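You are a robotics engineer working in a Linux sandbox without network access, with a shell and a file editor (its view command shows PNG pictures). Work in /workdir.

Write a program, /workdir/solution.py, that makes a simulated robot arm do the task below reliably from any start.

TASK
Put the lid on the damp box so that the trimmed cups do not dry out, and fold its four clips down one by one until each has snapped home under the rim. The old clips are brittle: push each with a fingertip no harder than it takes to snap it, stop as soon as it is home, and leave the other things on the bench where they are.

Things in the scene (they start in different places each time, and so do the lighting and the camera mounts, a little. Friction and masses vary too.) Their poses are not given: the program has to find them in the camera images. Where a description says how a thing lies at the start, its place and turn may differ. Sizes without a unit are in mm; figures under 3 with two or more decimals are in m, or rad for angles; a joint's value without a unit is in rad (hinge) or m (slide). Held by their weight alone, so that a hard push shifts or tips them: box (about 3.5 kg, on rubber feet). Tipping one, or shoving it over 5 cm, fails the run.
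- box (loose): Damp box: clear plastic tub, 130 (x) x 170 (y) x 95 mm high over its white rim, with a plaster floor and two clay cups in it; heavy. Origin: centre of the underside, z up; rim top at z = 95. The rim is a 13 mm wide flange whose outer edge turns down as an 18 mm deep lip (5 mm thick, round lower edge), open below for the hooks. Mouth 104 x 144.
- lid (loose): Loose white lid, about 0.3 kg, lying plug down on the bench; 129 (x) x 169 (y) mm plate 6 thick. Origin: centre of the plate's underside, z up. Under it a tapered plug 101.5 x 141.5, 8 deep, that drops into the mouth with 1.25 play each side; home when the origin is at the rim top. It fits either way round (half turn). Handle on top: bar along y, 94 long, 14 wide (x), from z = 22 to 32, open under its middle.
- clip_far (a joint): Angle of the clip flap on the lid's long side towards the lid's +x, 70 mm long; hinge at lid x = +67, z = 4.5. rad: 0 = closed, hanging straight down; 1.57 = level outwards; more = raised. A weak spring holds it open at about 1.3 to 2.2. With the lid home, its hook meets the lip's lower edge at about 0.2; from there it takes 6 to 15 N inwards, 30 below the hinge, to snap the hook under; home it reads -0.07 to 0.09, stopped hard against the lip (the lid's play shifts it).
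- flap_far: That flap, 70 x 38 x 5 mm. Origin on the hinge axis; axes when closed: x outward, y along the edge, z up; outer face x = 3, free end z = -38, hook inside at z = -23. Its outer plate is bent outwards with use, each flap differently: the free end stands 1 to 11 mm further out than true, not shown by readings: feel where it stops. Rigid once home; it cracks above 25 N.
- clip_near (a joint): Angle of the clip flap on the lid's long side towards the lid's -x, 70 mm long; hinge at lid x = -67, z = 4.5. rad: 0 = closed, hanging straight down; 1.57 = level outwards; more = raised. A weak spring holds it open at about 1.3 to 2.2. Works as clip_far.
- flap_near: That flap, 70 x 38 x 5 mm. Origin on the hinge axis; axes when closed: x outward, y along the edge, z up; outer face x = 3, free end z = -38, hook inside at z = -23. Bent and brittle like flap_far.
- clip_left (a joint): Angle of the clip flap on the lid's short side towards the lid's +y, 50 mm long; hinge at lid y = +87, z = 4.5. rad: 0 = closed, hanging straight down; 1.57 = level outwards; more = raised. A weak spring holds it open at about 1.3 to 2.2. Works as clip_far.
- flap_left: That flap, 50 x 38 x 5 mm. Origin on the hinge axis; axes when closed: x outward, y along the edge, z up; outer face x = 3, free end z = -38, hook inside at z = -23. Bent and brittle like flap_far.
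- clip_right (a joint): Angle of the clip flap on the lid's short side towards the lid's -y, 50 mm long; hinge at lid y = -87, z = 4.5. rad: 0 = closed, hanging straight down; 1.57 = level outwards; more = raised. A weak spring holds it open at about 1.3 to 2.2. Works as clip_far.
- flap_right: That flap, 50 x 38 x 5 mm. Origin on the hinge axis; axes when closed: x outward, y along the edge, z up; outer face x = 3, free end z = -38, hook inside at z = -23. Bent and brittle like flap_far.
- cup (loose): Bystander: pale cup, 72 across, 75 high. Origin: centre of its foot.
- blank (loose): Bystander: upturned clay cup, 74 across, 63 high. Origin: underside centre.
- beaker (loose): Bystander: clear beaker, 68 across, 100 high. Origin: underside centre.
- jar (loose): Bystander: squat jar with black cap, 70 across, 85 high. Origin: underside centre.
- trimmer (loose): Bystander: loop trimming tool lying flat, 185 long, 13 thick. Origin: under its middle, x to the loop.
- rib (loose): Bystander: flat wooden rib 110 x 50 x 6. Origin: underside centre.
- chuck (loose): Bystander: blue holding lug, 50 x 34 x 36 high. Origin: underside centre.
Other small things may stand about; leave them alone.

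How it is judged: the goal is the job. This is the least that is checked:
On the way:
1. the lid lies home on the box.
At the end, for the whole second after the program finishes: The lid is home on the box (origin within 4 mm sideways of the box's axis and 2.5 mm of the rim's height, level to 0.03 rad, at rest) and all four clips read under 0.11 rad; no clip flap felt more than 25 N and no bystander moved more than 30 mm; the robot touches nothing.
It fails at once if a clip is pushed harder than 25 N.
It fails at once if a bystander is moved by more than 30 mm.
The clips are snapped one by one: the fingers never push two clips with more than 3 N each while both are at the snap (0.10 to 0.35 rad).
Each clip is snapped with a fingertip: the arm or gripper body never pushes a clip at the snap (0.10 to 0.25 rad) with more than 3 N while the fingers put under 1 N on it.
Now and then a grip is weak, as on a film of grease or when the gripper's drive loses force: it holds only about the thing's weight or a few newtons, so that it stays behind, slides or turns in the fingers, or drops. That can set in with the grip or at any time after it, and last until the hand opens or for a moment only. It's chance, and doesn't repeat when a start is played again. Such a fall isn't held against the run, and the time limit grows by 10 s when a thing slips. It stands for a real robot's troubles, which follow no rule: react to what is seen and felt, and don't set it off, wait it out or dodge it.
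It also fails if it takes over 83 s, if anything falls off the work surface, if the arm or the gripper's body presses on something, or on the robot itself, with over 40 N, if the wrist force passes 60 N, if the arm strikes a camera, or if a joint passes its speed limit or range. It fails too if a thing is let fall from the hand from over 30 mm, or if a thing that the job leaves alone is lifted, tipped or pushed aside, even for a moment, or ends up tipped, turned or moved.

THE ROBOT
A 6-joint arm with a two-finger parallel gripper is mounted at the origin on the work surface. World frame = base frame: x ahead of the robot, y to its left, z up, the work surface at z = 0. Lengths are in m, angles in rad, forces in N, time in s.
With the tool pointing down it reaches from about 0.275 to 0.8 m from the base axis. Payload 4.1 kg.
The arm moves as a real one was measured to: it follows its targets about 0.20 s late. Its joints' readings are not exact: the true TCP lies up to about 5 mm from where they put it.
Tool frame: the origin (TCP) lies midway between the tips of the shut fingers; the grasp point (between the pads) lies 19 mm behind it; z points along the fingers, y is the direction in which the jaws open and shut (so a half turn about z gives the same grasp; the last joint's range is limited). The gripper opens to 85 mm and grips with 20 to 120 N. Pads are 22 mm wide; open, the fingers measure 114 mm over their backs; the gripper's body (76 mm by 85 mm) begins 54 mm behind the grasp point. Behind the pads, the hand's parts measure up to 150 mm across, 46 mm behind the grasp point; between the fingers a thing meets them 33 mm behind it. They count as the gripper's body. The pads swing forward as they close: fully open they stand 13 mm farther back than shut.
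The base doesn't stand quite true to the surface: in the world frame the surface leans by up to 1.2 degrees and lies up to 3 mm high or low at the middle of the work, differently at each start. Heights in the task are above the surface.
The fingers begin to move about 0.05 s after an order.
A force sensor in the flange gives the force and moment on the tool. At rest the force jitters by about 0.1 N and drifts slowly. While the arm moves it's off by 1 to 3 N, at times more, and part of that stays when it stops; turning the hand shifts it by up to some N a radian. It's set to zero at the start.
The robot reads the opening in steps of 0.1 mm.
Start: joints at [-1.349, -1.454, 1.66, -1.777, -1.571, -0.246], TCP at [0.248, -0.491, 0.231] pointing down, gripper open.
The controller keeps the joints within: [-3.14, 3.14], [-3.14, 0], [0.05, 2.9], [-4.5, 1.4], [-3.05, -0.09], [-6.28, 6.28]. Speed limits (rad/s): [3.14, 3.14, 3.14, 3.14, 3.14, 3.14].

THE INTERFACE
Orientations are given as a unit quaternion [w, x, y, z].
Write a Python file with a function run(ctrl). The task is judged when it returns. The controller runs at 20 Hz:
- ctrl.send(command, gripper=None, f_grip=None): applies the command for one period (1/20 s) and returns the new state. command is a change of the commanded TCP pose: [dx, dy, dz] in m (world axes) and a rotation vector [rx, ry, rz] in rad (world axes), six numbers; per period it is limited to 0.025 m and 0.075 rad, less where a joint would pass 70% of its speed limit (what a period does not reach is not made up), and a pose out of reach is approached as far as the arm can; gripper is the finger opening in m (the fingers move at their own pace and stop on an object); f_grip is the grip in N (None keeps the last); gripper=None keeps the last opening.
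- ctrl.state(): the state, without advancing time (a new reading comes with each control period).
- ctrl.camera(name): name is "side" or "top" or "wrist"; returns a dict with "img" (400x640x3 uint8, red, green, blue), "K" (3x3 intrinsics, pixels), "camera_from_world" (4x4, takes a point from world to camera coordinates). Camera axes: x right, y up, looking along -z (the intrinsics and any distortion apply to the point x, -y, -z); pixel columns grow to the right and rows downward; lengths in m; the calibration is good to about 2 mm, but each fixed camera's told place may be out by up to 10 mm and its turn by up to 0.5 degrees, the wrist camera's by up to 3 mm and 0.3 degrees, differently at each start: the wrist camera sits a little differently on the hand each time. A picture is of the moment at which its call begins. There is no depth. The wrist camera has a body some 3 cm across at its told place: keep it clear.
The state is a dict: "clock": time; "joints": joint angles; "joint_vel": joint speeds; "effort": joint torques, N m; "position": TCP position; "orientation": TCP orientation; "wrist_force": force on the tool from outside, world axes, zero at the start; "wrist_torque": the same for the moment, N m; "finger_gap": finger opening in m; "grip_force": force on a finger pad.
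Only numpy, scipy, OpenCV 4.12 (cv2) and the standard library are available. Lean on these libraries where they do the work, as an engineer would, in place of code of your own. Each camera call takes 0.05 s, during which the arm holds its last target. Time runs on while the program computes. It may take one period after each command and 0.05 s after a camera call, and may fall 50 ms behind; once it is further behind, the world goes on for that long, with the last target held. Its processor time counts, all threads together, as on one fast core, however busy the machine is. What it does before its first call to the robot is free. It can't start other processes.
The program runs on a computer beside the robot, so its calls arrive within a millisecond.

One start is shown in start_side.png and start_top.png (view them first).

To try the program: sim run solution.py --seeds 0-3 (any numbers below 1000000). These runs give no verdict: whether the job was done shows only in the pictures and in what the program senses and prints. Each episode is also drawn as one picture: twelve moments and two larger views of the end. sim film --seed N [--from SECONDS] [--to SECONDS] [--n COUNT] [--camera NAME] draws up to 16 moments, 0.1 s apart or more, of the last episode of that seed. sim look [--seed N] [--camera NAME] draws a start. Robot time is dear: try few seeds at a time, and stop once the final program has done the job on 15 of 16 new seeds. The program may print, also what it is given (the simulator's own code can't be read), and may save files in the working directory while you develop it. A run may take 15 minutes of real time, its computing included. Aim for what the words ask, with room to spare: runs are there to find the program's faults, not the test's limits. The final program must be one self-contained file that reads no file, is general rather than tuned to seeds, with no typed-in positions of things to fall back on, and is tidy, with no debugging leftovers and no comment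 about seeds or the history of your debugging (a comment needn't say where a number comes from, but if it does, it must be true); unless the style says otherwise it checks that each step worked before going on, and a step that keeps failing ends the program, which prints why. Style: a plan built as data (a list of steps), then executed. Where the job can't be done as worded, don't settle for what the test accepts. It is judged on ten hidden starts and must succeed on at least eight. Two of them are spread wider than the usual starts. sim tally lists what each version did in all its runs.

View /workdir/start_side.png

View /workdir/start_top.png

```bash
cd /workdir; ls -la; sim --help; sim run --help; sim look --help; sim film --help; nproc; python3 -c "import numpy,scipy,cv2;print(numpy.__version__,scipy.__version__,cv2.__version__)"
```

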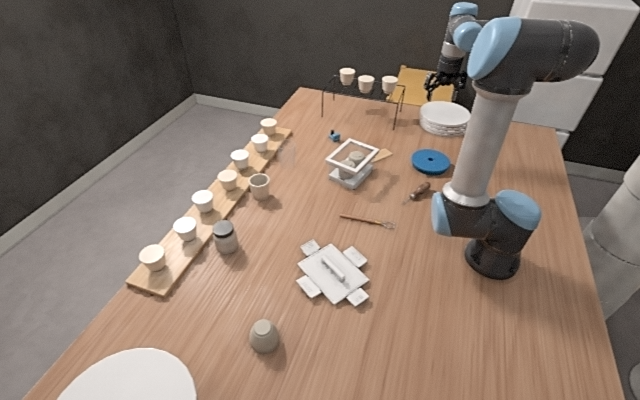

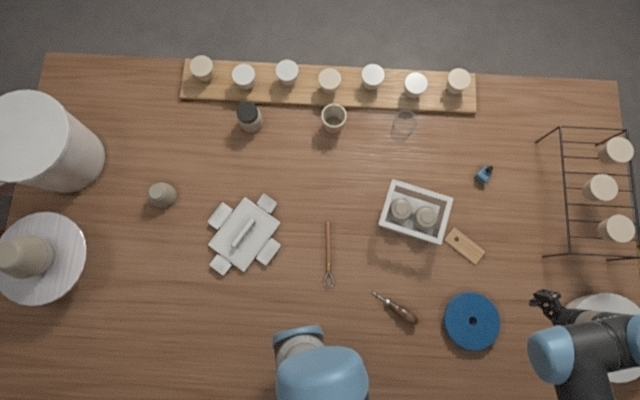

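```text
total 704
drwxr-xr-x  3 agent agent   4096 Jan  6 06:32 .
drwxr-xr-x 23 root  root    4096 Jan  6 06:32 ..
drwxr-xr-x  2 agent agent   4096 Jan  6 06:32 pics
-rw-r--r--  1 agent agent 353663 Jan  1  1970 start_side.png
-rw-r--r--  1 agent agent 349538 Jan  1  1970 start_top.png
usage: sim [-h] {run,look,film,tally} ...

positional arguments:
  {run,look,film,tally}

options:
  -h, --help            show this help message and exit
usage: sim run [-h] [--seeds SEEDS] [--film] program

positional arguments:
  program

options:
  -h, --help     show this help message and exit
  --seeds SEEDS
  --film
usage: sim look [-h] [--seed SEED] [--camera CAMERA]

options:
  -h, --help       show this help message and exit
  --seed SEED
  --camera CAMERA
usage: sim film [-h] [--seed SEED] [--from START] [--to STOP] [--n N]
                [--camera CAMERA]

options:
  -h, --help       show this help message and exit
  --seed SEED
  --from START
  --to STOP
  --n N
  --camera CAMERA
4
2.3.5 1.16.1 4.12.0
```

```bash
cd /workdir; for s in 0 1 2 3 4 5 6 7; do sim look --seed $s --camera top; done; sim look --seed 0 --camera wrist; ls pics; sim tally
```

```text
picture: /workdir/pics/look_1.png
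picture: /workdir/pics/look_2.png
picture: /workdir/pics/look_3.png
picture: /workdir/pics/look_4.png
picture: /workdir/pics/look_5.png
picture: /workdir/pics/look_6.png
picture: /workdir/pics/look_7.png
picture: /workdir/pics/look_8.png
picture: /workdir/pics/look_9.png
look_1.png
look_2.png
look_3.png
look_4.png
look_5.png
look_6.png
look_7.png
look_8.png
look_9.png
no runs yet
```

```bash
cd /workdir; cat > mont.py <<'E'
import sys,cv2,numpy as np
out=sys.argv[1];c=int(sys.argv[2]);ims=[cv2.imread(f) for f in sys.argv[3:]]
while len(ims)%c: ims.append(ims[0]*0)
cv2.imwrite(out,np.vstack([np.hstack(ims[i:i+c]) for i in range(0,len(ims),c)]))
E
python3 mont.py m.png 3 pics/look_?.png
```

View /workdir/m.png

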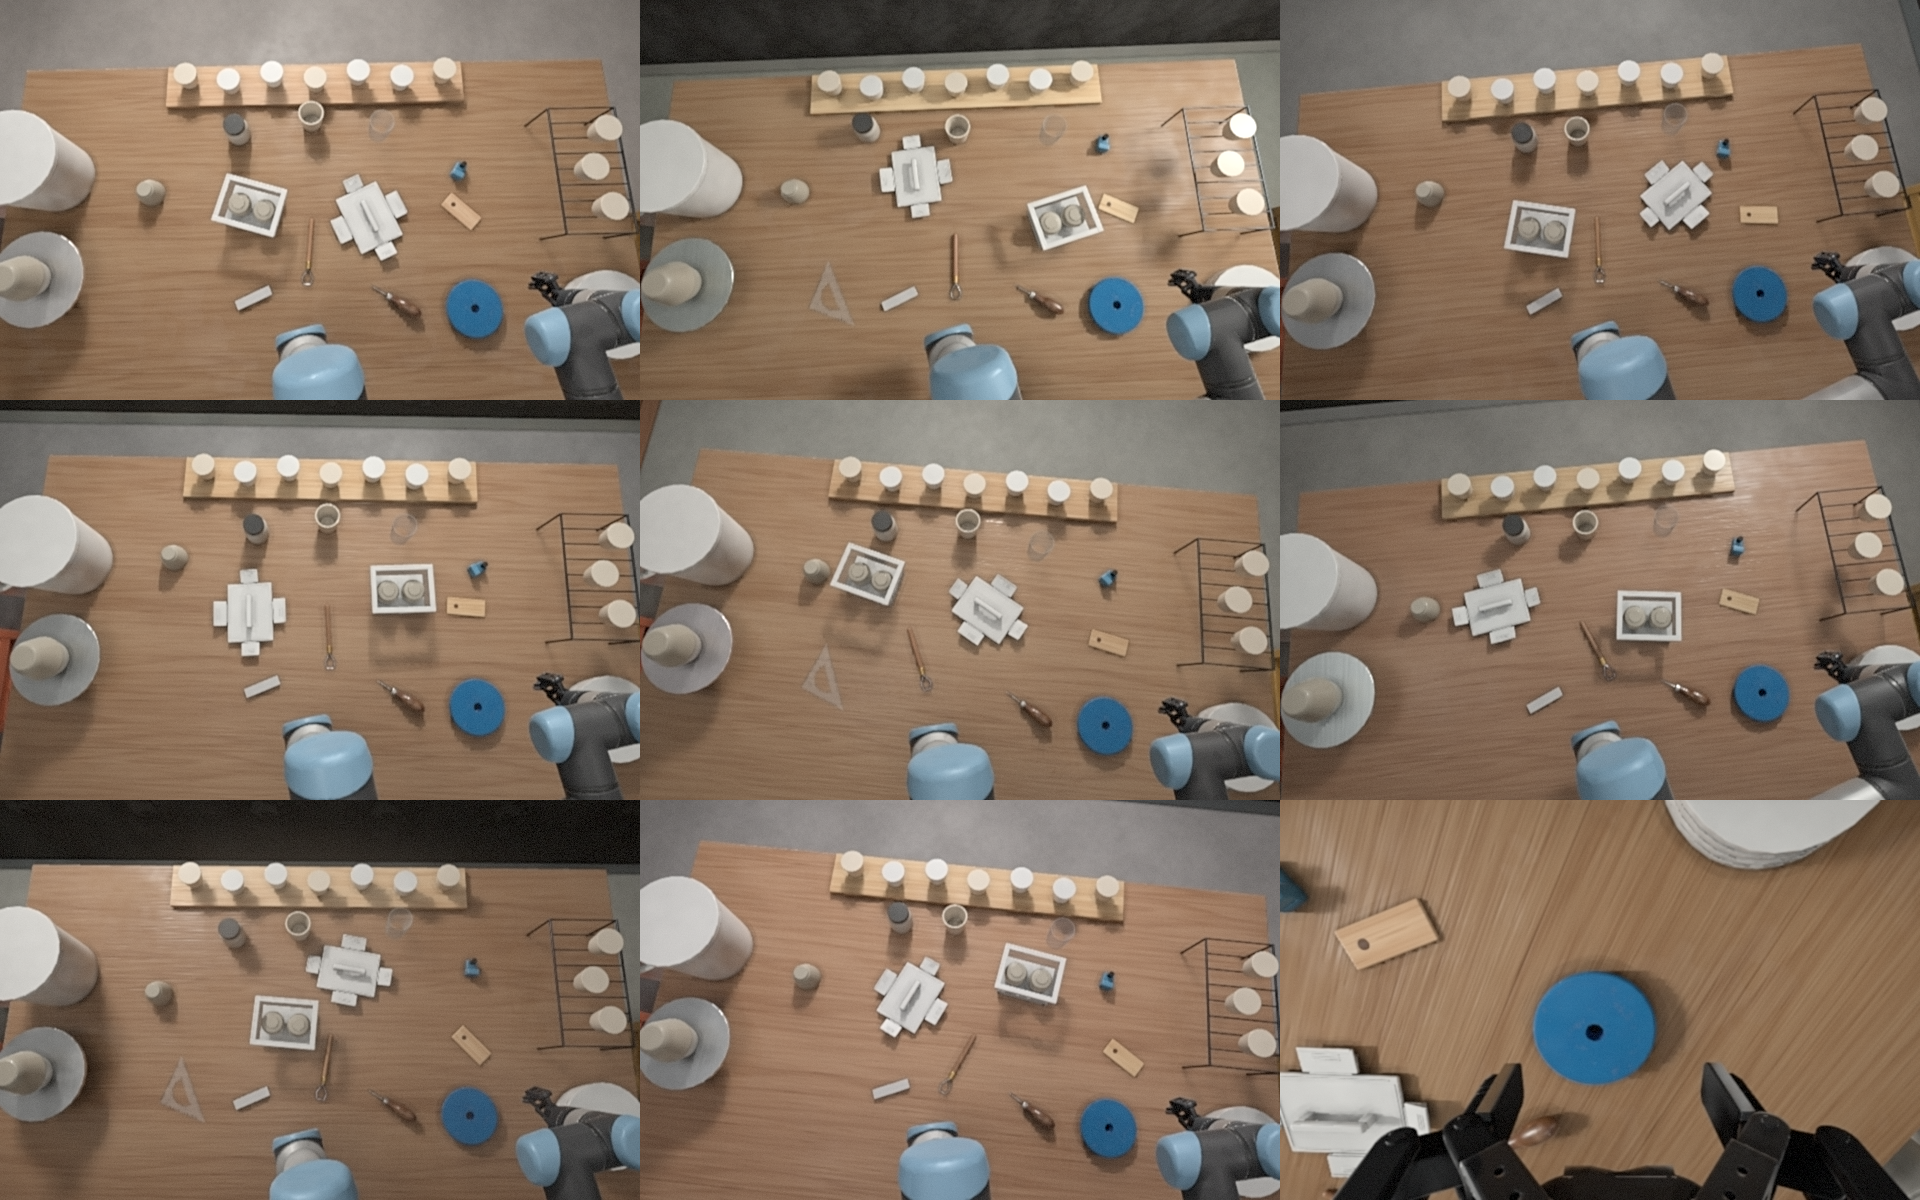

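```bash
cd /workdir; mkdir -p d; cat > grab.py <<'E'
import numpy as np,pickle,time
def run(ctrl):
    s=ctrl.state()
    d={n:ctrl.camera(n) for n in("top","side","wrist")}
    d['s']=s
    np.set_printoptions(precision=4,suppress=True)
    print(s)
    for n in("top","side","wrist"):
        print(n,{k:v for k,v in d[n].items() if k!='img'}); print(np.linalg.inv(d[n]['camera_from_world']))
    pickle.dump(d,open('d/s%d.pk'%int(time.time()*1000),'wb'))
E
sim run grab.py --seeds 0-1; ls d; sim tally
```

```text
seed 0: ran (1.45 s)
  peaks (forces smoothed over 0.04 s; joint_speed as a share of its limit): {'wrist_N': 0.05, 'joint_speed': 0.0}
  printed:
    {'clock': 0.0, 'joints': array([-1.3491, -1.4535,  1.66  , -1.7773, -1.5708, -0.2461]), 'joint_vel': array([ 0.0006,  0.0001, -0.0008, -0.0007,  0.0006,  0.    ]), 'effort': array([ -0.1948, -27.5559, -22.7008,  -2.5703,  -0.0126,   0.0152]), 'position': array([ 0.248 , -0.4909,  0.2313]), 'orientation': array([-0.    ,  0.8517, -0.524 , -0.    ]), 'wrist_force': array([0., 0., 0.]), 'wrist_torque': array([-0.    , -0.0006,  0.0004]), 'grip_force': 0.0, 'finger_gap': 0.085384}
    top {'K': array([[406.3121,   0.    , 323.5727],
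           [  0.    , 406.3121, 190.0946],
           [  0.    ,   0.    ,   1.    ]]), 'camera_from_world': array([[-0.0279, -0.9995, -0.0136, -0.0038],
           [ 0.9769, -0.0302,  0.2114, -0.5602],
           [-0.2117, -0.0074,  0.9773, -1.068 ],
           [ 0.    ,  0.    ,  0.    ,  1.    ]])}
    [[-0.0279  0.9769 -0.2117  0.3211]
     [-0.9995 -0.0302 -0.0074 -0.0286]
     [-0.0136  0.2114  0.9773  1.1621]
     [ 0.      0.      0.      1.    ]]
    side {'K': array([[355.0619,   0.    , 311.9862],
           [  0.    , 355.0619, 202.6013],
           [  0.    ,   0.    ,   1.    ]]), 'camera_from_world': array([[-0.9444, -0.3285,  0.0141,  0.5235],
           [ 0.2315, -0.634 ,  0.7378, -0.1678],
           [-0.2335,  0.7001,  0.6748, -1.0623],
           [ 0.    ,  0.    ,  0.    ,  1.    ]])}
    [[-0.9444  0.2315 -0.2335  0.2852]
     [-0.3285 -0.634   0.7001  0.8093]
     [ 0.0141  0.7378  0.6748  0.8333]
     [ 0.      0.      0.      1.    ]]
    wrist {'K': array([[309.8526,   0.    , 324.0888],
           [  0.    , 309.8526, 198.7392],
           [  0.    ,   0.    ,   1.    ]]), 'camera_from_world': array([[-0.8924, -0.4512, -0.    ,  0.0036],
           [ 0.428 , -0.8464, -0.3168, -0.4807],
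           [ 0.1429, -0.2828,  0.9485, -0.5557],
           [ 0.    ,  0.    ,  0.    ,  1.    ]])}
    [[-0.8924  0.428   0.1429  0.2884]
     [-0.4512 -0.8464 -0.2828 -0.5623]
     [-0.     -0.3168  0.9485  0.3748]
     [ 0.      0.      0.      1.    ]]
seed 1: ran (1.45 s)
  peaks (forces smoothed over 0.04 s; joint_speed as a share of its limit): {'wrist_N': 0.03, 'joint_speed': 0.0}
  printed:
    {'clock': 0.0, 'joints': array([-1.3491, -1.4535,  1.66  , -1.7773, -1.5708, -0.2461]), 'joint_vel': array([-0.0001,  0.0001, -0.0006,  0.0002,  0.0004,  0.0005]), 'effort': array([  0.4694, -27.928 , -22.6297,  -2.5506,   0.0596,   0.0355]), 'position': array([ 0.248 , -0.4909,  0.2313]), 'orientation': array([ 0.    ,  0.8517, -0.524 ,  0.    ]), 'wrist_force': array([0., 0., 0.]), 'wrist_torque': array([0.0071, 0.0048, 0.0027]), 'grip_force': 0.0, 'finger_gap': 0.085384}
    top {'K': array([[406.3121,   0.    , 323.5727],
           [  0.    , 406.3121, 190.0946],
           [  0.    ,   0.    ,   1.    ]]), 'camera_from_world': array([[-0.0396, -0.9992, -0.0105,  0.0227],
           [ 0.9782, -0.0409,  0.2036, -0.5515],
           [-0.2039, -0.0022,  0.979 , -1.0918],
           [ 0.    ,  0.    ,  0.    ,  1.    ]])}
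    [[-0.0396  0.9782 -0.2039  0.3178]
     [-0.9992 -0.0409 -0.0022 -0.0023]
     [-0.0105  0.2036  0.979   1.1814]
     [ 0.      0.      0.      1.    ]]
    side {'K': array([[355.0619,   0.    , 311.9862],
           [  0.    , 355.0619, 202.6013],
           [  0.    ,   0.    ,   1.    ]]), 'camera_from_world': array([[-0.9551, -0.2964,  0.002 ,  0.5304],
           [ 0.2009, -0.6425,  0.7394, -0.1453],
           [-0.2179,  0.7066,  0.6732, -1.089 ],
           [ 0.    ,  0.    ,  0.    ,  1.    ]])}
    [[-0.9551  0.2009 -0.2179  0.2985]
     [-0.2964 -0.6425  0.7066  0.8333]
     [ 0.002   0.7394  0.6732  0.8396]
     [ 0.      0.      0.      1.    ]]
    wrist {'K': array([[309.8526,   0.    , 324.0888],
           [  0.    , 309.8526, 198.7392],
           [  0.    ,   0.    ,   1.    ]]), 'camera_from_world': array([[-0.8924, -0.4512, -0.    ,  0.0036],
           [ 0.428 , -0.8464, -0.3168, -0.4807],
           [ 0.1429, -0.2828,  0.9485, -0.5557],
           [ 0.    ,  0.    ,  0.    ,  1.    ]])}
    [[-0.8924  0.428   0.1429  0.2884]
     [-0.4512 -0.8464 -0.2828 -0.5623]
     [-0.     -0.3168  0.9485  0.3748]
     [ 0.      0.      0.      1.    ]]
2 run
s1799217205396.pk
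s1799217205406.pk
version 1, grab.py: 2 runs, on seeds 0-1; peak wrist force 0 N, highest fall 0 mm, largest shift of a thing to be left alone 0 mm
The program as it stands hasn't run.
```

```bash
cd /workdir; cat > lib0.py <<'E'
import numpy as np,cv2
from scipy.spatial.transform import Rotation as Rot
def project(v,P):
    T=v['camera_from_world'];K=v['K']
    c=P@T[:3,:3].T+T[:3,3]
    return np.stack([K[0,0]*c[...,0]/-c[...,2]+K[0,2],K[1,1]*c[...,1]/c[...,2]+K[1,2]],-1)
def whiteness(img):
    f=cv2.GaussianBlur(img,(0,0),0.6).astype(np.float32)
    mx=f.max(2);mn=f.min(2);sat=(mx-mn)/(mx+1)
    s0=np.median(sat);m0=np.median(mn)
    return np.clip((0.8*s0-sat)/(0.4*s0),0,1)*np.clip((mn/m0-1.1)/0.4,0,1)
CELL=0.003
def rect(X,Y,a,b,cx=0,cy=0): return (abs(X-cx)<=a)&(abs(Y-cy)<=b)
def rim_t(X,Y):
    ring=rect(X,Y,.065,.085)&~rect(X,Y,.052,.072)
    return ring,rect(X,Y,.080,.100)&~rect(X,Y,.068,.088)|rect(X,Y,.049,.069)&~rect(X,Y,.040,.060)
def lid_t(X,Y):
    on=rect(X,Y,.0645,.0845)|rect(X,Y,.097,.035)|rect(X,Y,.025,.117)
    return on,rect(X,Y,.118,.138)&~(rect(X,Y,.069,.089)|rect(X,Y,.108,.039)|rect(X,Y,.029,.128))
def search(v,tem,z):
    xs=np.arange(0.05,1.0,CELL);ys=np.arange(-.7,.7,CELL)
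    X,Y=np.meshgrid(xs,ys,indexing='ij')
    uv=project(v,np.stack([X,Y,X*0+z],-1)).astype(np.float32)
    W=cv2.remap(whiteness(v['img']),uv,None,cv2.INTER_LINEAR)
    g=np.arange(-60,61)*CELL;A,B=np.meshgrid(g,g,indexing='ij')
    best=(-9,)
    for a in np.radians(np.arange(-90,90,4)):
        on,off=tem(A*np.cos(a)+B*np.sin(a),-A*np.sin(a)+B*np.cos(a))
        k=(on/on.sum()-off/off.sum()).astype(np.float32)
        r=cv2.filter2D(W,-1,k);i=np.unravel_index(r.argmax(),r.shape)
        if r[i]>best[0]:best=(r[i],xs[i[0]],ys[i[1]],a)
    return best
def down(yaw): return Rot.from_euler('z',yaw)*Rot.from_euler('x',np.pi)
class Arm:
    def __init__(s,c):
        s.c=c;s.s=c.state();s.p=s.s['position'].copy();s.R=Rot.from_quat(s.s['orientation'],scalar_first=True);s.log=[]
    def step(s,p,R,**k):
        s.s=s.c.send(np.r_[p-s.p,(R*s.R.inv()).as_rotvec()],**k);s.p=np.array(p);s.R=R
        s.log.append(dict(s.s,cmd=s.p.copy(),cq=R.as_quat()))
    def wait(s,t,**k):
        for i in range(round(t*20)):s.step(s.p,s.R,**k)
    def move(s,p,R=None,v=.3,w=1.2,**k):
        p=np.array(p,float);R=R or s.R;p0,R0=s.p,s.R;rv=(R*R0.inv()).as_rotvec()
        n=int(np.ceil(20*max(1.5*np.linalg.norm(p-p0)/v,1.5*np.linalg.norm(rv)/w,.4)))
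        for i in range(1,n+1):
            u=i/n;u=u*u*(3-2*u);s.step(p0+u*(p-p0),Rot.from_rotvec(rv*u)*R0,**k)
E
cat > e1.py <<'E'
import sys;sys.path.insert(0,'/workdir')
import pickle,time
exec(open('/workdir/lib0.py').read())
def run(ctrl):
    a=Arm(ctrl);D=dict(top=ctrl.camera('top'),side=ctrl.camera('side'),w=[])
    b=search(D['top'],rim_t,.095);l=search(D['top'],lid_t,.014);print(b,l,ctrl.state()['clock'])
    D['b']=b;D['l']=l
    def shot(t):
        a.wait(.5);D['w'].append(dict(ctrl.camera('wrist'),s=a.s,t=t))
    def view(o,yaw,z,off,t,**k):
        a.move([o[1]+off*np.cos(yaw),o[2]+off*np.sin(yaw),z],down(yaw),**k);shot(t)
    view(b,b[3]-np.pi/2,.2,-.04,'box');view(b,b[3],.2,-.04,'box');view(b,b[3],.14,-.06,'box',gripper=0.0)
    y=l[3]-np.pi/2
    a.move(a.p+[0,0,.05],gripper=.085)
    view(l,y,.17,-.04,'lid');view(l,y,.11,-.06,'lid');view(l,y,.08,0,'lid',gripper=.04)
    a.move([l[1],l[2],.022],v=.1);shot('lid');a.wait(.7,gripper=0,f_grip=60);shot('lid')
    a.move(a.p+[0,0,.13],v=.2);shot('held')
    view(b,b[3]-np.pi/2,.15,0,'held');D['top2']=ctrl.camera('top');D['side2']=ctrl.camera('side')
    D['log']=a.log
    pickle.dump(D,open('/workdir/d/e1_%d.pk'%int(time.time()*1000),'wb'))
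E
python3 - <<'E'
from lib0 import *
import pickle,glob,time
for f in sorted(glob.glob('d/s*.pk')):
    d=pickle.load(open(f,'rb'));t=time.time()
    print(search(d['top'],rim_t,.095),search(d['top'],lid_t,.014),time.time()-t)
E
```

```text
(np.float32(0.7486181), np.float64(0.46100000000000035), np.float64(-0.26799999999999957), np.float64(0.24434609527920614)) (np.float32(0.97230774), np.float64(0.6110000000000005), np.float64(0.1400000000000008), np.float64(-1.4311699866353502)) 0.6299717426300049
(np.float32(0.8461172), np.float64(0.5210000000000005), np.float64(0.17900000000000083), np.float64(-0.3141592653589793)) (np.float32(0.98757213), np.float64(0.4910000000000004), np.float64(-0.14499999999999946), np.float64(-1.1519173063162575)) 0.5974254608154297
```

```bash
cd /workdir; sim run e1.py --seeds 0; python3 - <<'E'
from lib0 import *
import pickle,glob
D=pickle.load(open(sorted(glob.glob('d/e1*'))[-1],'rb'))
ims=[w['img'] for w in D['w']]+[D['top2']['img'],D['side2']['img']]
ims=[i[...,::-1] for i in ims]
cv2.imwrite('m.png',np.vstack([np.hstack(ims[i:i+3]) for i in range(0,12,3)]))
np.set_printoptions(precision=4,suppress=True,linewidth=200)
for s in D['log'][::6]: print(round(s['clock'],2),s['cmd'],(s['position']-s['cmd'])*1000,s['wrist_force'].round(1),s['wrist_torque'].round(2),s['finger_gap'],round(s['grip_force'],1))
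E
```

View /workdir/m.png

```text
seed 0: ran (22.28 s, 0.53 s of it while the program computed)
  peaks (forces smoothed over 0.04 s; joint_speed as a share of its limit): {'wrist_N': 4.56, 'joint_speed': 0.38}
  printed:
    (np.float32(0.8461172), np.float64(0.5210000000000005), np.float64(0.17900000000000083), np.float64(-0.3141592653589793)) (np.float32(0.98757213), np.float64(0.4910000000000004), np.float64(-0.14499999999999946), np.float64(-1.1519173063162575)) 0.6333
seed 0 drawn, picture: /workdir/pics/film_3_0.png
1 run
0.68 [ 0.2482 -0.4905  0.2313] [-0.1415 -0.3624  0.0227] [-0.1 -0.2  0.1] [-0.    0.   -0.01] 0.085384 0.0
0.98 [ 0.2547 -0.4744  0.2306] [ -4.5586 -11.253    0.4267] [-0.4 -0.6 -0.7] [-0.04  0.01  0.01] 0.085384 0.0
1.28 [ 0.2697 -0.4372  0.2289] [ -9.5254 -23.9403   1.0841] [-1.3 -0.4  0.4] [-0.04  0.03  0.01] 0.085384 0.0
1.58 [ 0.2916 -0.3828  0.2265] [-13.4608 -34.3447   1.649 ] [0.2 0.6 0.3] [-0.03 -0.   -0.  ] 0.085384 0.0
1.88 [ 0.3187 -0.3155  0.2235] [-16.3145 -42.2738   2.0572] [ 1.  -0.7 -0.8] [-0.03 -0.    0.01] 0.085384 0.0
2.18 [ 0.3495 -0.239   0.2202] [-18.1592 -47.7426   2.2804] [-0.6 -0.2 -0.6] [-0.03 -0.02 -0.01] 0.085384 0.0
2.48 [ 0.3823 -0.1576  0.2166] [-19.1126 -50.803    2.3224] [ 0.5 -1.2 -0.9] [-0.04 -0.03 -0.  ] 0.085384 0.0
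2.78 [ 0.4156 -0.0751  0.2129] [-19.2595 -51.4824   2.255 ] [ 3.4 -0.6 -2.5] [-0.02 -0.04 -0.01] 0.085384 0.0
3.08 [0.4476 0.0043 0.2094] [-18.5757 -49.664    2.2924] [2.9 0.7 0.7] [-0.03 -0.06 -0.  ] 0.085384 0.0
3.38 [0.4768 0.0767 0.2062] [-16.969  -45.1892   2.2072] [ 2.1 -1.5 -1. ] [-0.02 -0.1   0.  ] 0.085384 0.0
3.68 [0.5015 0.138  0.2035] [-14.3767 -38.0094   1.9243] [ 2.6 -1.7  0.1] [-0.03 -0.09  0.01] 0.085384 0.0
3.98 [0.5202 0.1843 0.2014] [-10.7888 -28.2325   1.4394] [ 1.8 -1.3  0.7] [-0.01 -0.1   0.  ] 0.085384 0.0
4.28 [0.5311 0.2115 0.2002] [ -6.1865 -15.9659   0.776 ] [ 2.9 -1.8 -0.6] [-0.01 -0.11 -0.01] 0.085384 0.0
4.58 [0.5334 0.217  0.2   ] [-1.069 -2.723  0.113] [ 3.2 -2.  -0.3] [-0.04 -0.12  0.  ] 0.085384 0.0
4.88 [0.5334 0.217  0.2   ] [-0.0606 -0.1398 -0.0032] [ 2.5 -2.2 -0.3] [-0.06 -0.08 -0.  ] 0.085384 0.0
5.23 [0.5319 0.2163 0.2   ] [ 1.235   0.5651 -0.0006] [ 2.8 -2.6 -0. ] [-0.07 -0.1  -0.01] 0.085384 0.0
5.53 [0.5255 0.213  0.2   ] [ 4.1957  2.1264 -0.0038] [ 3.1 -1.9 -0. ] [-0.05 -0.1  -0.  ] 0.085384 0.0
5.83 [0.5156 0.208  0.2   ] [6.1895 3.1384 0.0093] [ 2.5 -1.  -0.7] [ 0.01 -0.07  0.  ] 0.085384 0.0
6.13 [0.5044 0.2023 0.2   ] [6.949  3.5209 0.0312] [-0.4 -0.4 -0.3] [ 0.   -0.    0.01] 0.085384 0.0
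6.43 [0.4938 0.1969 0.2   ] [6.4284 3.2514 0.0305] [-2.   0.2 -0.7] [0.02 0.04 0.01] 0.085384 0.0
6.73 [0.486  0.1929 0.2   ] [4.6436 2.3545 0.028 ] [-2.9 -0.6 -0.1] [-0.01  0.09  0.02] 0.085384 0.0
7.03 [0.483  0.1914 0.2   ] [1.5926 0.8115 0.0121] [-3.1 -1.5 -0.5] [-0.03  0.13  0.02] 0.085384 0.0
7.33 [0.483  0.1914 0.2   ] [0.1007 0.0434 0.0131] [-3.5 -0.5 -0.6] [-0.02  0.12  0.03] 0.085384 0.0
7.68 [0.48   0.1923 0.1906] [ 2.9195 -0.8978  9.1211] [-3.5 -0.5  0.2] [-0.02  0.09  0.02] 0.079872 0.0
7.98 [0.4639 0.1975 0.14  ] [ 8.5323 -2.5489 25.3109] [-5.2 -1.1 -0.3] [-0.01  0.13  0.02] 0.036191999999999995 0.0
8.28 [0.4639 0.1975 0.14  ] [ 0.5655 -0.1665  1.6492] [-4.1 -0.7 -0.1] [-0.02  0.16  0.03] 0.0 0.0
8.63 [0.4639 0.1975 0.1478] [-0.0482 -0.0158 -7.5514] [-4.  -1.2 -0.5] [-0.02  0.14  0.03] 0.005927999999999999 0.0
8.93 [0.4639 0.1975 0.19  ] [  0.2821   0.0252 -21.323 ] [-5.9 -0.8  0.2] [-0.04  0.15  0.03] 0.050648 0.0
9.23 [0.4657 0.1887 0.1895] [-1.1568  6.5534 -0.9356] [-4.3 -0.2 -0.4] [0.01 0.14 0.04] 0.08496799999999999 0.0
9.53 [0.4704 0.1646 0.188 ] [-2.9664 15.4888  0.8838] [-2.8  0.  -0.7] [0.02 0.12 0.03] 0.08496799999999999 0.0
9.83 [0.4773 0.1291 0.1858] [-4.2193 22.4272  1.3765] [-2.2  1.1  0.2] [0.05 0.08 0.02] 0.08496799999999999 0.0
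10.13 [0.4857 0.0858 0.1831] [-5.0269 27.0883  1.6717] [ 0.   1.3 -2.4] [0.04 0.03 0.  ] 0.08496799999999999 0.0
10.43 [0.495  0.0384 0.1802] [-5.4071 29.4458  1.8195] [ 1.2  0.7 -0.3] [ 0.01 -0.01 -0.  ] 0.08496799999999999 0.0
10.73 [ 0.5042 -0.0092  0.1773] [-5.3946 29.4946  1.8154] [ 2.8 -1.8 -0.2] [-0.01 -0.06 -0.01] 0.08496799999999999 0.0
11.03 [ 0.5129 -0.0535  0.1746] [-4.9785 27.2044  1.6861] [ 3.6 -3.1  0.2] [-0.06 -0.09 -0.  ] 0.08496799999999999 0.0
11.33 [ 0.5201 -0.0906  0.1723] [-4.1603 22.59    1.3999] [ 2.3 -3.8 -0.6] [-0.12 -0.11  0.02] 0.08496799999999999 0.0
11.63 [ 0.5252 -0.1168  0.1707] [-2.9115 15.6336  0.9671] [ 3.4 -5.7  1.5] [-0.17 -0.12  0.01] 0.08496799999999999 0.0
11.93 [ 0.5275 -0.1285  0.17  ] [-1.2086  6.3807  0.3831] [ 5.3 -6.1 -0.1] [-0.2  -0.15  0.02] 0.08496799999999999 0.0
12.23 [ 0.5275 -0.1287  0.17  ] [-0.092   0.4429  0.0173] [ 3.7 -5.3 -0.2] [-0.19 -0.12  0.02] 0.08496799999999999 0.0
12.58 [ 0.5283 -0.1284  0.1674] [-0.7821 -0.3395  2.5748] [ 3.5 -5.2 -0.2] [-0.18 -0.12  0.03] 0.08496799999999999 0.0
12.88 [ 0.545  -0.1209  0.1126] [-9.176  -4.547  31.7898] [ 2.6 -5.4  0.6] [-0.19 -0.12  0.02] 0.08496799999999999 0.0
13.18 [ 0.5458 -0.1206  0.11  ] [-0.8856 -0.3677  2.6369] [ 3.5 -5.5 -0.1] [-0.18 -0.14  0.02] 0.08496799999999999 0.0
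13.53 [ 0.5435 -0.1216  0.1087] [2.3266 1.0223 1.3637] [ 3.1 -5.8 -0.1] [-0.2  -0.11  0.03] 0.08496799999999999 0.0
13.83 [ 0.4934 -0.144   0.0813] [29.0366 12.4262 15.7825] [ 2.7 -6.9  0.1] [-0.19 -0.15  0.03] 0.043472 0.0
14.13 [ 0.491 -0.145  0.08 ] [2.5205 0.9937 1.3611] [ 3.4 -5.6 -0.4] [-0.21 -0.08  0.03] 0.04004 0.0
14.48 [ 0.491  -0.145   0.0795] [0.0756 0.025  0.5604] [ 3.7 -5.9 -0. ] [-0.2  -0.14  0.03] 0.04004 0.0
14.78 [ 0.491  -0.145   0.0605] [ 0.0613 -0.025  12.7679] [ 3.8 -5.6  0.8] [-0.19 -0.13  0.03] 0.04004 0.0
15.08 [ 0.491  -0.145   0.0329] [ 0.1259 -0.0787 16.4323] [ 2.9 -5.   0.3] [-0.2  -0.12  0.02] 0.04004 0.0
15.38 [ 0.491 -0.145  0.022] [ 0.0365 -0.0345  5.1215] [ 3.4 -6.7 -0.4] [-0.22 -0.11  0.02] 0.04004 0.0
15.68 [ 0.491 -0.145  0.022] [-0.012   0.0062  0.274 ] [ 4.5 -5.9 -0.3] [-0.19 -0.15  0.03] 0.04004 0.0
16.03 [ 0.491 -0.145  0.022] [0.004  0.0033 0.0103] [ 4.1 -5.9 -0.2] [-0.19 -0.14  0.03] 0.026728 0.0
16.33 [ 0.491 -0.145  0.022] [0.048  0.0163 0.1221] [ 2.5 -4.8  3.1] [0.11 0.2  0.02] 0.012688 58.5
16.63 [ 0.491 -0.145  0.022] [0.0537 0.0129 0.1266] [ 2.5 -5.   3.1] [0.11 0.21 0.02] 0.012688 58.5
16.93 [ 0.491 -0.145  0.022] [0.0495 0.0155 0.128 ] [ 2.7 -4.8  3.1] [0.1  0.21 0.02] 0.012688 58.5
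17.28 [ 0.491  -0.145   0.0299] [-0.1694  0.1178 -7.4106] [ 3.9 -5.6 -4.4] [-0.18 -0.17  0.03] 0.012688 58.4
17.58 [ 0.491  -0.145   0.0773] [ -0.1371   0.077  -30.6894] [ 3.7 -5.2 -5.6] [-0.16 -0.14  0.02] 0.012688 58.4
17.88 [ 0.491  -0.145   0.1317] [  0.3122  -0.1787 -32.7541] [ 4.5 -5.  -4.3] [-0.18 -0.17  0.03] 0.012688 58.4
18.18 [ 0.491 -0.145  0.152] [ 0.215  -0.1158 -9.8034] [ 2.9 -6.7 -4.3] [-0.17 -0.15  0.03] 0.012688 58.4
18.48 [ 0.491 -0.145  0.152] [-0.1185  0.0864 -0.8045] [ 3.8 -6.5 -3.9] [-0.19 -0.15  0.02] 0.012688 58.4
18.83 [ 0.4917 -0.1375  0.152 ] [-0.796  -6.848  -0.2678] [ 3.5 -5.9 -3.7] [-0.27 -0.15  0.02] 0.012688 58.4
19.13 [ 0.4965 -0.0858  0.1516] [ -3.1012 -33.6889  -0.1052] [ 2.8 -7.7 -3.9] [-0.28 -0.15  0.03] 0.012688 58.4
19.43 [ 0.504  -0.005   0.1511] [ -4.1118 -50.4956   0.0373] [ 3.1 -4.7 -4. ] [-0.19 -0.15  0.02] 0.012688 58.4
19.73 [0.512  0.0816 0.1506] [ -4.0438 -53.1693   0.0444] [ 2.4 -3.5 -3.4] [-0.07 -0.15  0.01] 0.012688 58.4
20.03 [0.5184 0.1508 0.1502] [ -3.1443 -41.3061   0.0346] [ 2.8 -2.8 -4.2] [ 0.02 -0.13  0.  ] 0.012688 58.4
20.33 [0.521 0.179 0.15 ] [ -1.2504 -14.7047  -0.18  ] [ 3.5 -1.8 -4. ] [ 0.11 -0.14  0.01] 0.012688 58.4
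20.63 [0.521 0.179 0.15 ] [-0.2757 -0.8818 -0.329 ] [ 3.4 -2.2 -4.3] [ 0.   -0.13  0.  ] 0.012688 58.4
```

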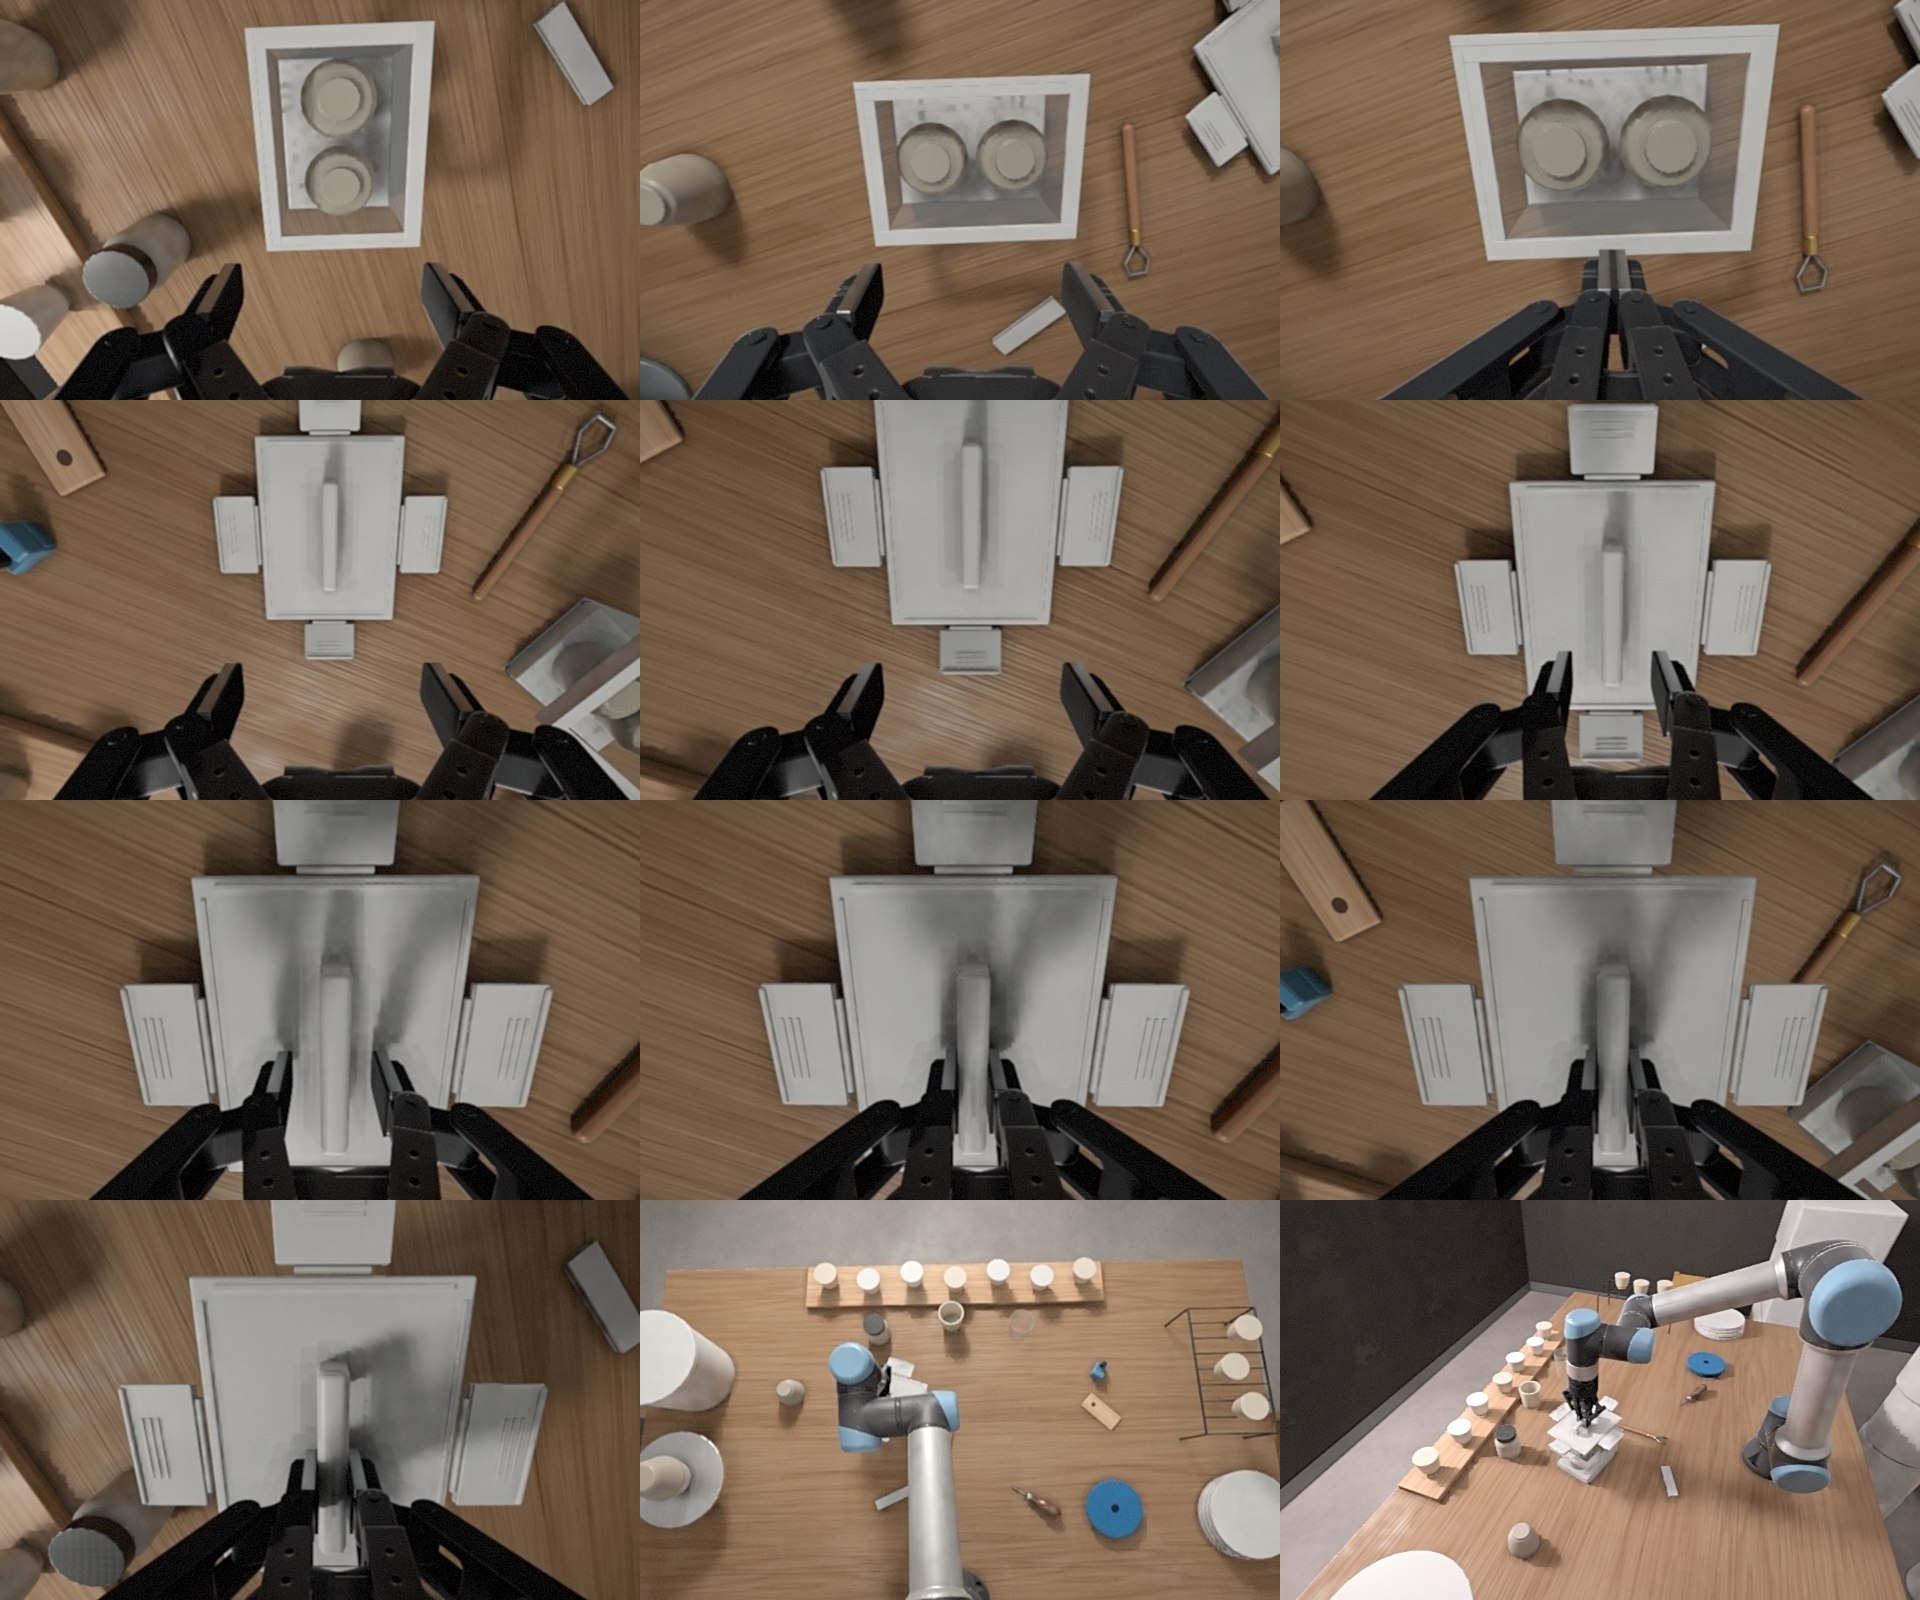

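```bash
cd /workdir; cat > vis.py <<'E'
from dataclasses import dataclass
import cv2
import numpy as np
from scipy.ndimage import gaussian_filter1d, map_coordinates
from scipy.optimize import least_squares
from scipy.spatial.transform import Rotation

cv2.setNumThreads(1)
UP = np.array([0.0, 0.0, 1.0])


@dataclass(frozen=True)
class Pose:
    """A rigid frame: position p and rotation R."""
    p: np.ndarray
    R: Rotation

    def at(self, points):
        return self.R.apply(np.array(points, float)) + self.p

    def __mul__(self, other):
        return Pose(self.at(other.p), self.R * other.R)

    def inv(self):
        return Pose(-self.R.inv().apply(self.p), self.R.inv())

    def shifted(self, offset):
        return Pose(self.p + offset, self.R)

    @property
    def yaw(self):
        x = self.R.apply([1, 0, 0])
        return np.arctan2(x[1], x[0])

    @property
    def tilt(self):
        return np.arccos(np.clip(self.R.apply(UP)[2], -1, 1))


def frame(x=0.0, y=0.0, z=0.0, yaw=0.0):
    return Pose(np.array([x, y, z], float), Rotation.from_euler("z", yaw))


def inside(x, y, half_x, half_y):
    return (abs(x) <= half_x) & (abs(y) <= half_y)


def rim_pattern(x, y):
    white = inside(x, y, .065, .085) & ~inside(x, y, .052, .072)
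    around = inside(x, y, .080, .100) & ~inside(x, y, .068, .088)
    within = inside(x, y, .049, .069) & ~inside(x, y, .040, .060)
    return white, around | within


def lid_pattern(x, y):
    white = inside(x, y, .0645, .0845) | inside(x, y, .094, .035) | inside(x, y, .025, .114)
    margin = inside(x, y, .069, .089) | inside(x, y, .108, .039) | inside(x, y, .029, .128)
    return white, inside(x, y, .118, .138) & ~margin


def outline(half_x, half_y, skip_x=0.0, skip_y=0.0):
    """Points on a rectangle and their outward normals, leaving out the middle of each side."""
    points, normals = [], []
    for sign in (1, -1):
        for along in np.arange(-half_y + .004, half_y - .003, .003):
            if abs(along) >= skip_y:
                points.append([sign * half_x, along, 0])
                normals.append([sign, 0, 0])
        for along in np.arange(-half_x + .004, half_x - .003, .003):
            if abs(along) >= skip_x:
                points.append([along, sign * half_y, 0])
                normals.append([0, sign, 0])
    return np.array(points, float), np.array(normals, float)


@dataclass(frozen=True)
class Shape:
    """A flat white thing: its pattern from above, its outline, and the heights of its edge."""
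    pattern: object
    points: np.ndarray
    normals: np.ndarray
    top: float
    bottom: float


RIM = Shape(rim_pattern, *outline(.065, .085), top=0.0, bottom=-.016)
LID = Shape(lid_pattern, *outline(.0645, .0845, .029, .039), top=.006, bottom=0.0)


class View:
    def __init__(self, shot, tool=None):
        self.K, self.T = shot["K"], shot["camera_from_world"]
        self.eye = np.linalg.inv(self.T)[:3, 3]
        rgb = cv2.GaussianBlur(shot["img"], (0, 0), 0.6).astype(np.float32)
        high, self.low = np.maximum.reduce(cv2.split(rgb)), np.minimum.reduce(cv2.split(rgb))
        self.sat = (high - self.low) / (high + 1)
        self.rows = rgb.shape[0]
        if tool is not None:
            self.rows = int(self.project(tool.at([.012, 0, .002]))[1])

    def project(self, points):
        c = points @ self.T[:3, :3].T + self.T[:3, 3]
        depth = np.maximum(-c[..., 2], 1e-3)
        return np.stack([self.K[0, 2] + self.K[0, 0] * c[..., 0] / depth,
                         self.K[1, 2] - self.K[1, 1] * c[..., 1] / depth], -1)

    def whiteness(self):
        sat, low = self.sat[:self.rows], self.low[:self.rows]
        wood = sat > 0.25
        sat0, low0 = np.median(sat[wood]), np.median(low[wood])
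        return (np.clip((0.8 - sat / sat0) / 0.4, 0, 1) * np.clip((low / low0 - 1.1) / 0.4, 0, 1)).astype(np.float32)

    def sees(self, uv, margin=0):
        return ((uv[..., 0] > margin) & (uv[..., 0] < self.low.shape[1] - 1 - margin)
                & (uv[..., 1] > margin) & (uv[..., 1] < self.rows - 1))


def search(view, shape, centre, span, yaws, cell=.003):
    """Best match of a level shape within span (x, y) of centre: (score, pose)."""
    half = round(.18 / cell)
    xs, ys = (np.arange(-round(s / cell) - half, round(s / cell) + half + 1) * cell for s in span)
    x, y = np.meshgrid(xs, ys, indexing="ij")
    uv = view.project(np.stack([x, y, np.full_like(x, shape.top)], -1) + centre)
    plane = cv2.remap(view.whiteness(), uv.astype(np.float32), None, cv2.INTER_LINEAR)
    a, b = np.mgrid[-half:half + 1, -half:half + 1] * cell
    best = (-np.inf, None)
    for yaw in yaws:
        white, dark = shape.pattern(a * np.cos(yaw) + b * np.sin(yaw), b * np.cos(yaw) - a * np.sin(yaw))
        kernel = (white / white.sum() - dark / dark.sum()).astype(np.float32)
        _, score, _, (j, i) = cv2.minMaxLoc(cv2.matchTemplate(plane, kernel, cv2.TM_CCORR))
        if score > best[0]:
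            best = (score, frame(*(centre + [xs[i + half], ys[j + half], 0]), yaw))
    return best


def find_edges(view, shape, pose, reach):
    """Model points, the white-to-dark edges found within reach pixels of them, and their normals."""
    facing = np.sum(pose.R.apply(shape.normals) * (view.eye - pose.at(shape.points)), 1) > 0
    points = shape.points + np.outer(np.where(facing, shape.bottom, shape.top), UP)
    uv = view.project(pose.at(points))
    along = view.project(pose.at(points + .001 * np.cross(UP, shape.normals))) - uv
    normal = np.stack([-along[:, 1], along[:, 0]], 1) / np.linalg.norm(along, axis=1, keepdims=True)
    outward = view.project(pose.at(points + .001 * shape.normals)) - uv
    normal *= np.sign(np.sum(normal * outward, 1, keepdims=True))
    seen = view.sees(uv, 4)
    points, uv, normal = points[seen], uv[seen], normal[seen]
    step = 0.25
    offsets = np.arange(-reach - 2, reach + 2 + step, step)
    line = uv[:, None] + offsets[:, None] * normal[:, None]
    profile = map_coordinates(view.low, [line[..., 1], line[..., 0]], order=1, mode="nearest")
    fall = -gaussian_filter1d(profile, 0.6 / step, axis=1, order=1) / step
    peak = (fall >= np.roll(fall, 1, 1)) & (fall > np.roll(fall, -1, 1)) & (abs(offsets) <= reach)
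    best = np.argmax(peak * fall * (1 - 0.4 * abs(offsets) / reach), 1)
    rows = np.arange(len(best))
    found = peak[rows, best] & (fall[rows, best] > 6)
    return points[found], line[rows, best][found], normal[found], len(rows)


def fit(view, shape, guess, slack=(.02, .02, .02, .1, .1, .1), reaches=(8, 4, 2.5)):
    """Refines a pose against the shape's edges: (share of the outline that fits, pose)."""
    def moved(x):
        return guess * Pose(x[:3], Rotation.from_rotvec(x[3:]))

    def misses(x):
        return np.sum((view.project(moved(x).at(points)) - edges) * normal, 1)

    x = np.zeros(6)
    for reach in reaches:
        points, edges, normal, tried = find_edges(view, shape, moved(x), reach)
        if len(points) < 15:
            return 0.0, guess
        x = least_squares(lambda x: np.r_[misses(x), x / slack], x, x_scale=slack, loss="cauchy",
                          f_scale=reach / 5, max_nfev=10, ftol=1e-3).x
    return np.sum(abs(misses(x)) < 0.8) / tried, moved(x)
E
cat > t1.py <<'E'
from vis import *
import pickle,glob,time
np.set_printoptions(precision=2,suppress=True,linewidth=200)
D=pickle.load(open(sorted(glob.glob('d/e1*'))[-1],'rb'))
t=time.time();v=View(D['top'])
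b=search(v,RIM,np.array([.55,0,.095]),(.3,.5),np.radians(np.arange(-90,90,6)),.005);l=search(v,LID,np.array([.55,0,.008]),(.3,.5),np.radians(np.arange(-90,90,6)),.005)
print(b[0],b[1].p,b[1].yaw,l[0],l[1].p,l[1].yaw,time.time()-t)
ims=[];G=None
for i,w in enumerate(D['w']):
    tool=Pose(w['s']['position'],Rotation.from_quat(w['s']['orientation'],scalar_first=True))
    t=time.time();v=View(w,tool)
    sh,g=(RIM,b[1]) if w['t']=='box' else (LID,l[1])
    if i<5: s,g=search(v,sh,g.p,(.04,.04),g.yaw+np.radians(np.arange(-9,10,3)))
    else: g=P if w['t']=='lid' else tool*G
    q,P=fit(v,sh,g);G=tool.inv()*P
    print(w['t'],v.rows,round(s,2),round(q,2),P.p*1000,P.R.as_euler('xyz',degrees=True),'inhand',G.p*1000,G.R.as_euler('xyz',degrees=True),round(time.time()-t,3))
E
python3 t1.py
```

```text
0.7839030027389526 [0.52 0.18 0.1 ] -0.3141592653589793 0.9919909238815308 [ 0.49 -0.14  0.01] -1.1519173063162575 0.07133650779724121
box 237 0.63 1.0 [511.49 178.67 106.48] [  0.82   0.31 -16.11] inhand [43.19  8.94 93.52] [-179.18   -0.31  -91.89] 0.031
box 237 0.71 1.0 [509.59 179.03 105.9 ] [  0.65   0.29 -16.08] inhand [29.12  3.48 94.11] [-179.35   -0.29   -1.95] 0.026
box 237 0.58 0.7 [512.65 182.93  95.66] [  0.34  -0.03 -16.2 ] inhand [50.77 -1.17 44.56] [-179.66    0.03   -1.8 ] 0.024
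lid 237 0.97 1.0 [ 485.12 -146.68   12.4 ] [  0.48   0.39 -65.77] inhand [ 46.06   0.85 157.61] [-179.52   -0.39  -90.21] 0.021
lid 237 0.88 1.0 [ 485.31 -146.71   11.96] [  0.42   0.43 -65.77] inhand [65.81  0.74 98.24] [-179.58   -0.42  -90.23] 0.021
lid 237 0.88 1.0 [ 485.21 -146.46   13.24] [  1.71   0.57 -65.83] inhand [ 6.1   1.04 66.87] [-178.29   -0.56  -90.18] 0.01
lid 237 0.88 0.98 [ 485.04 -146.44   12.43] [  1.11   0.39 -65.83] inhand [6.02 1.11 9.63] [-178.89   -0.39  -90.17] 0.009
lid 237 0.88 0.98 [ 485.54 -147.44   12.42] [  1.11   0.67 -65.9 ] inhand [ 6.04 -0.01  9.7 ] [-178.9    -0.67  -90.1 ] 0.011
held 237 0.88 0.96 [ 486.24 -147.62  140.99] [  0.58   2.49 -65.66] inhand [ 5.32 -0.59 10.62] [-179.4    -2.46  -90.34] 0.013
held 237 0.88 1.0 [520.13 173.34 139.03] [  0.43   2.85 -17.89] inhand [ 5.47 -1.09 10.65] [-179.55   -2.81  -90.13] 0.01
```

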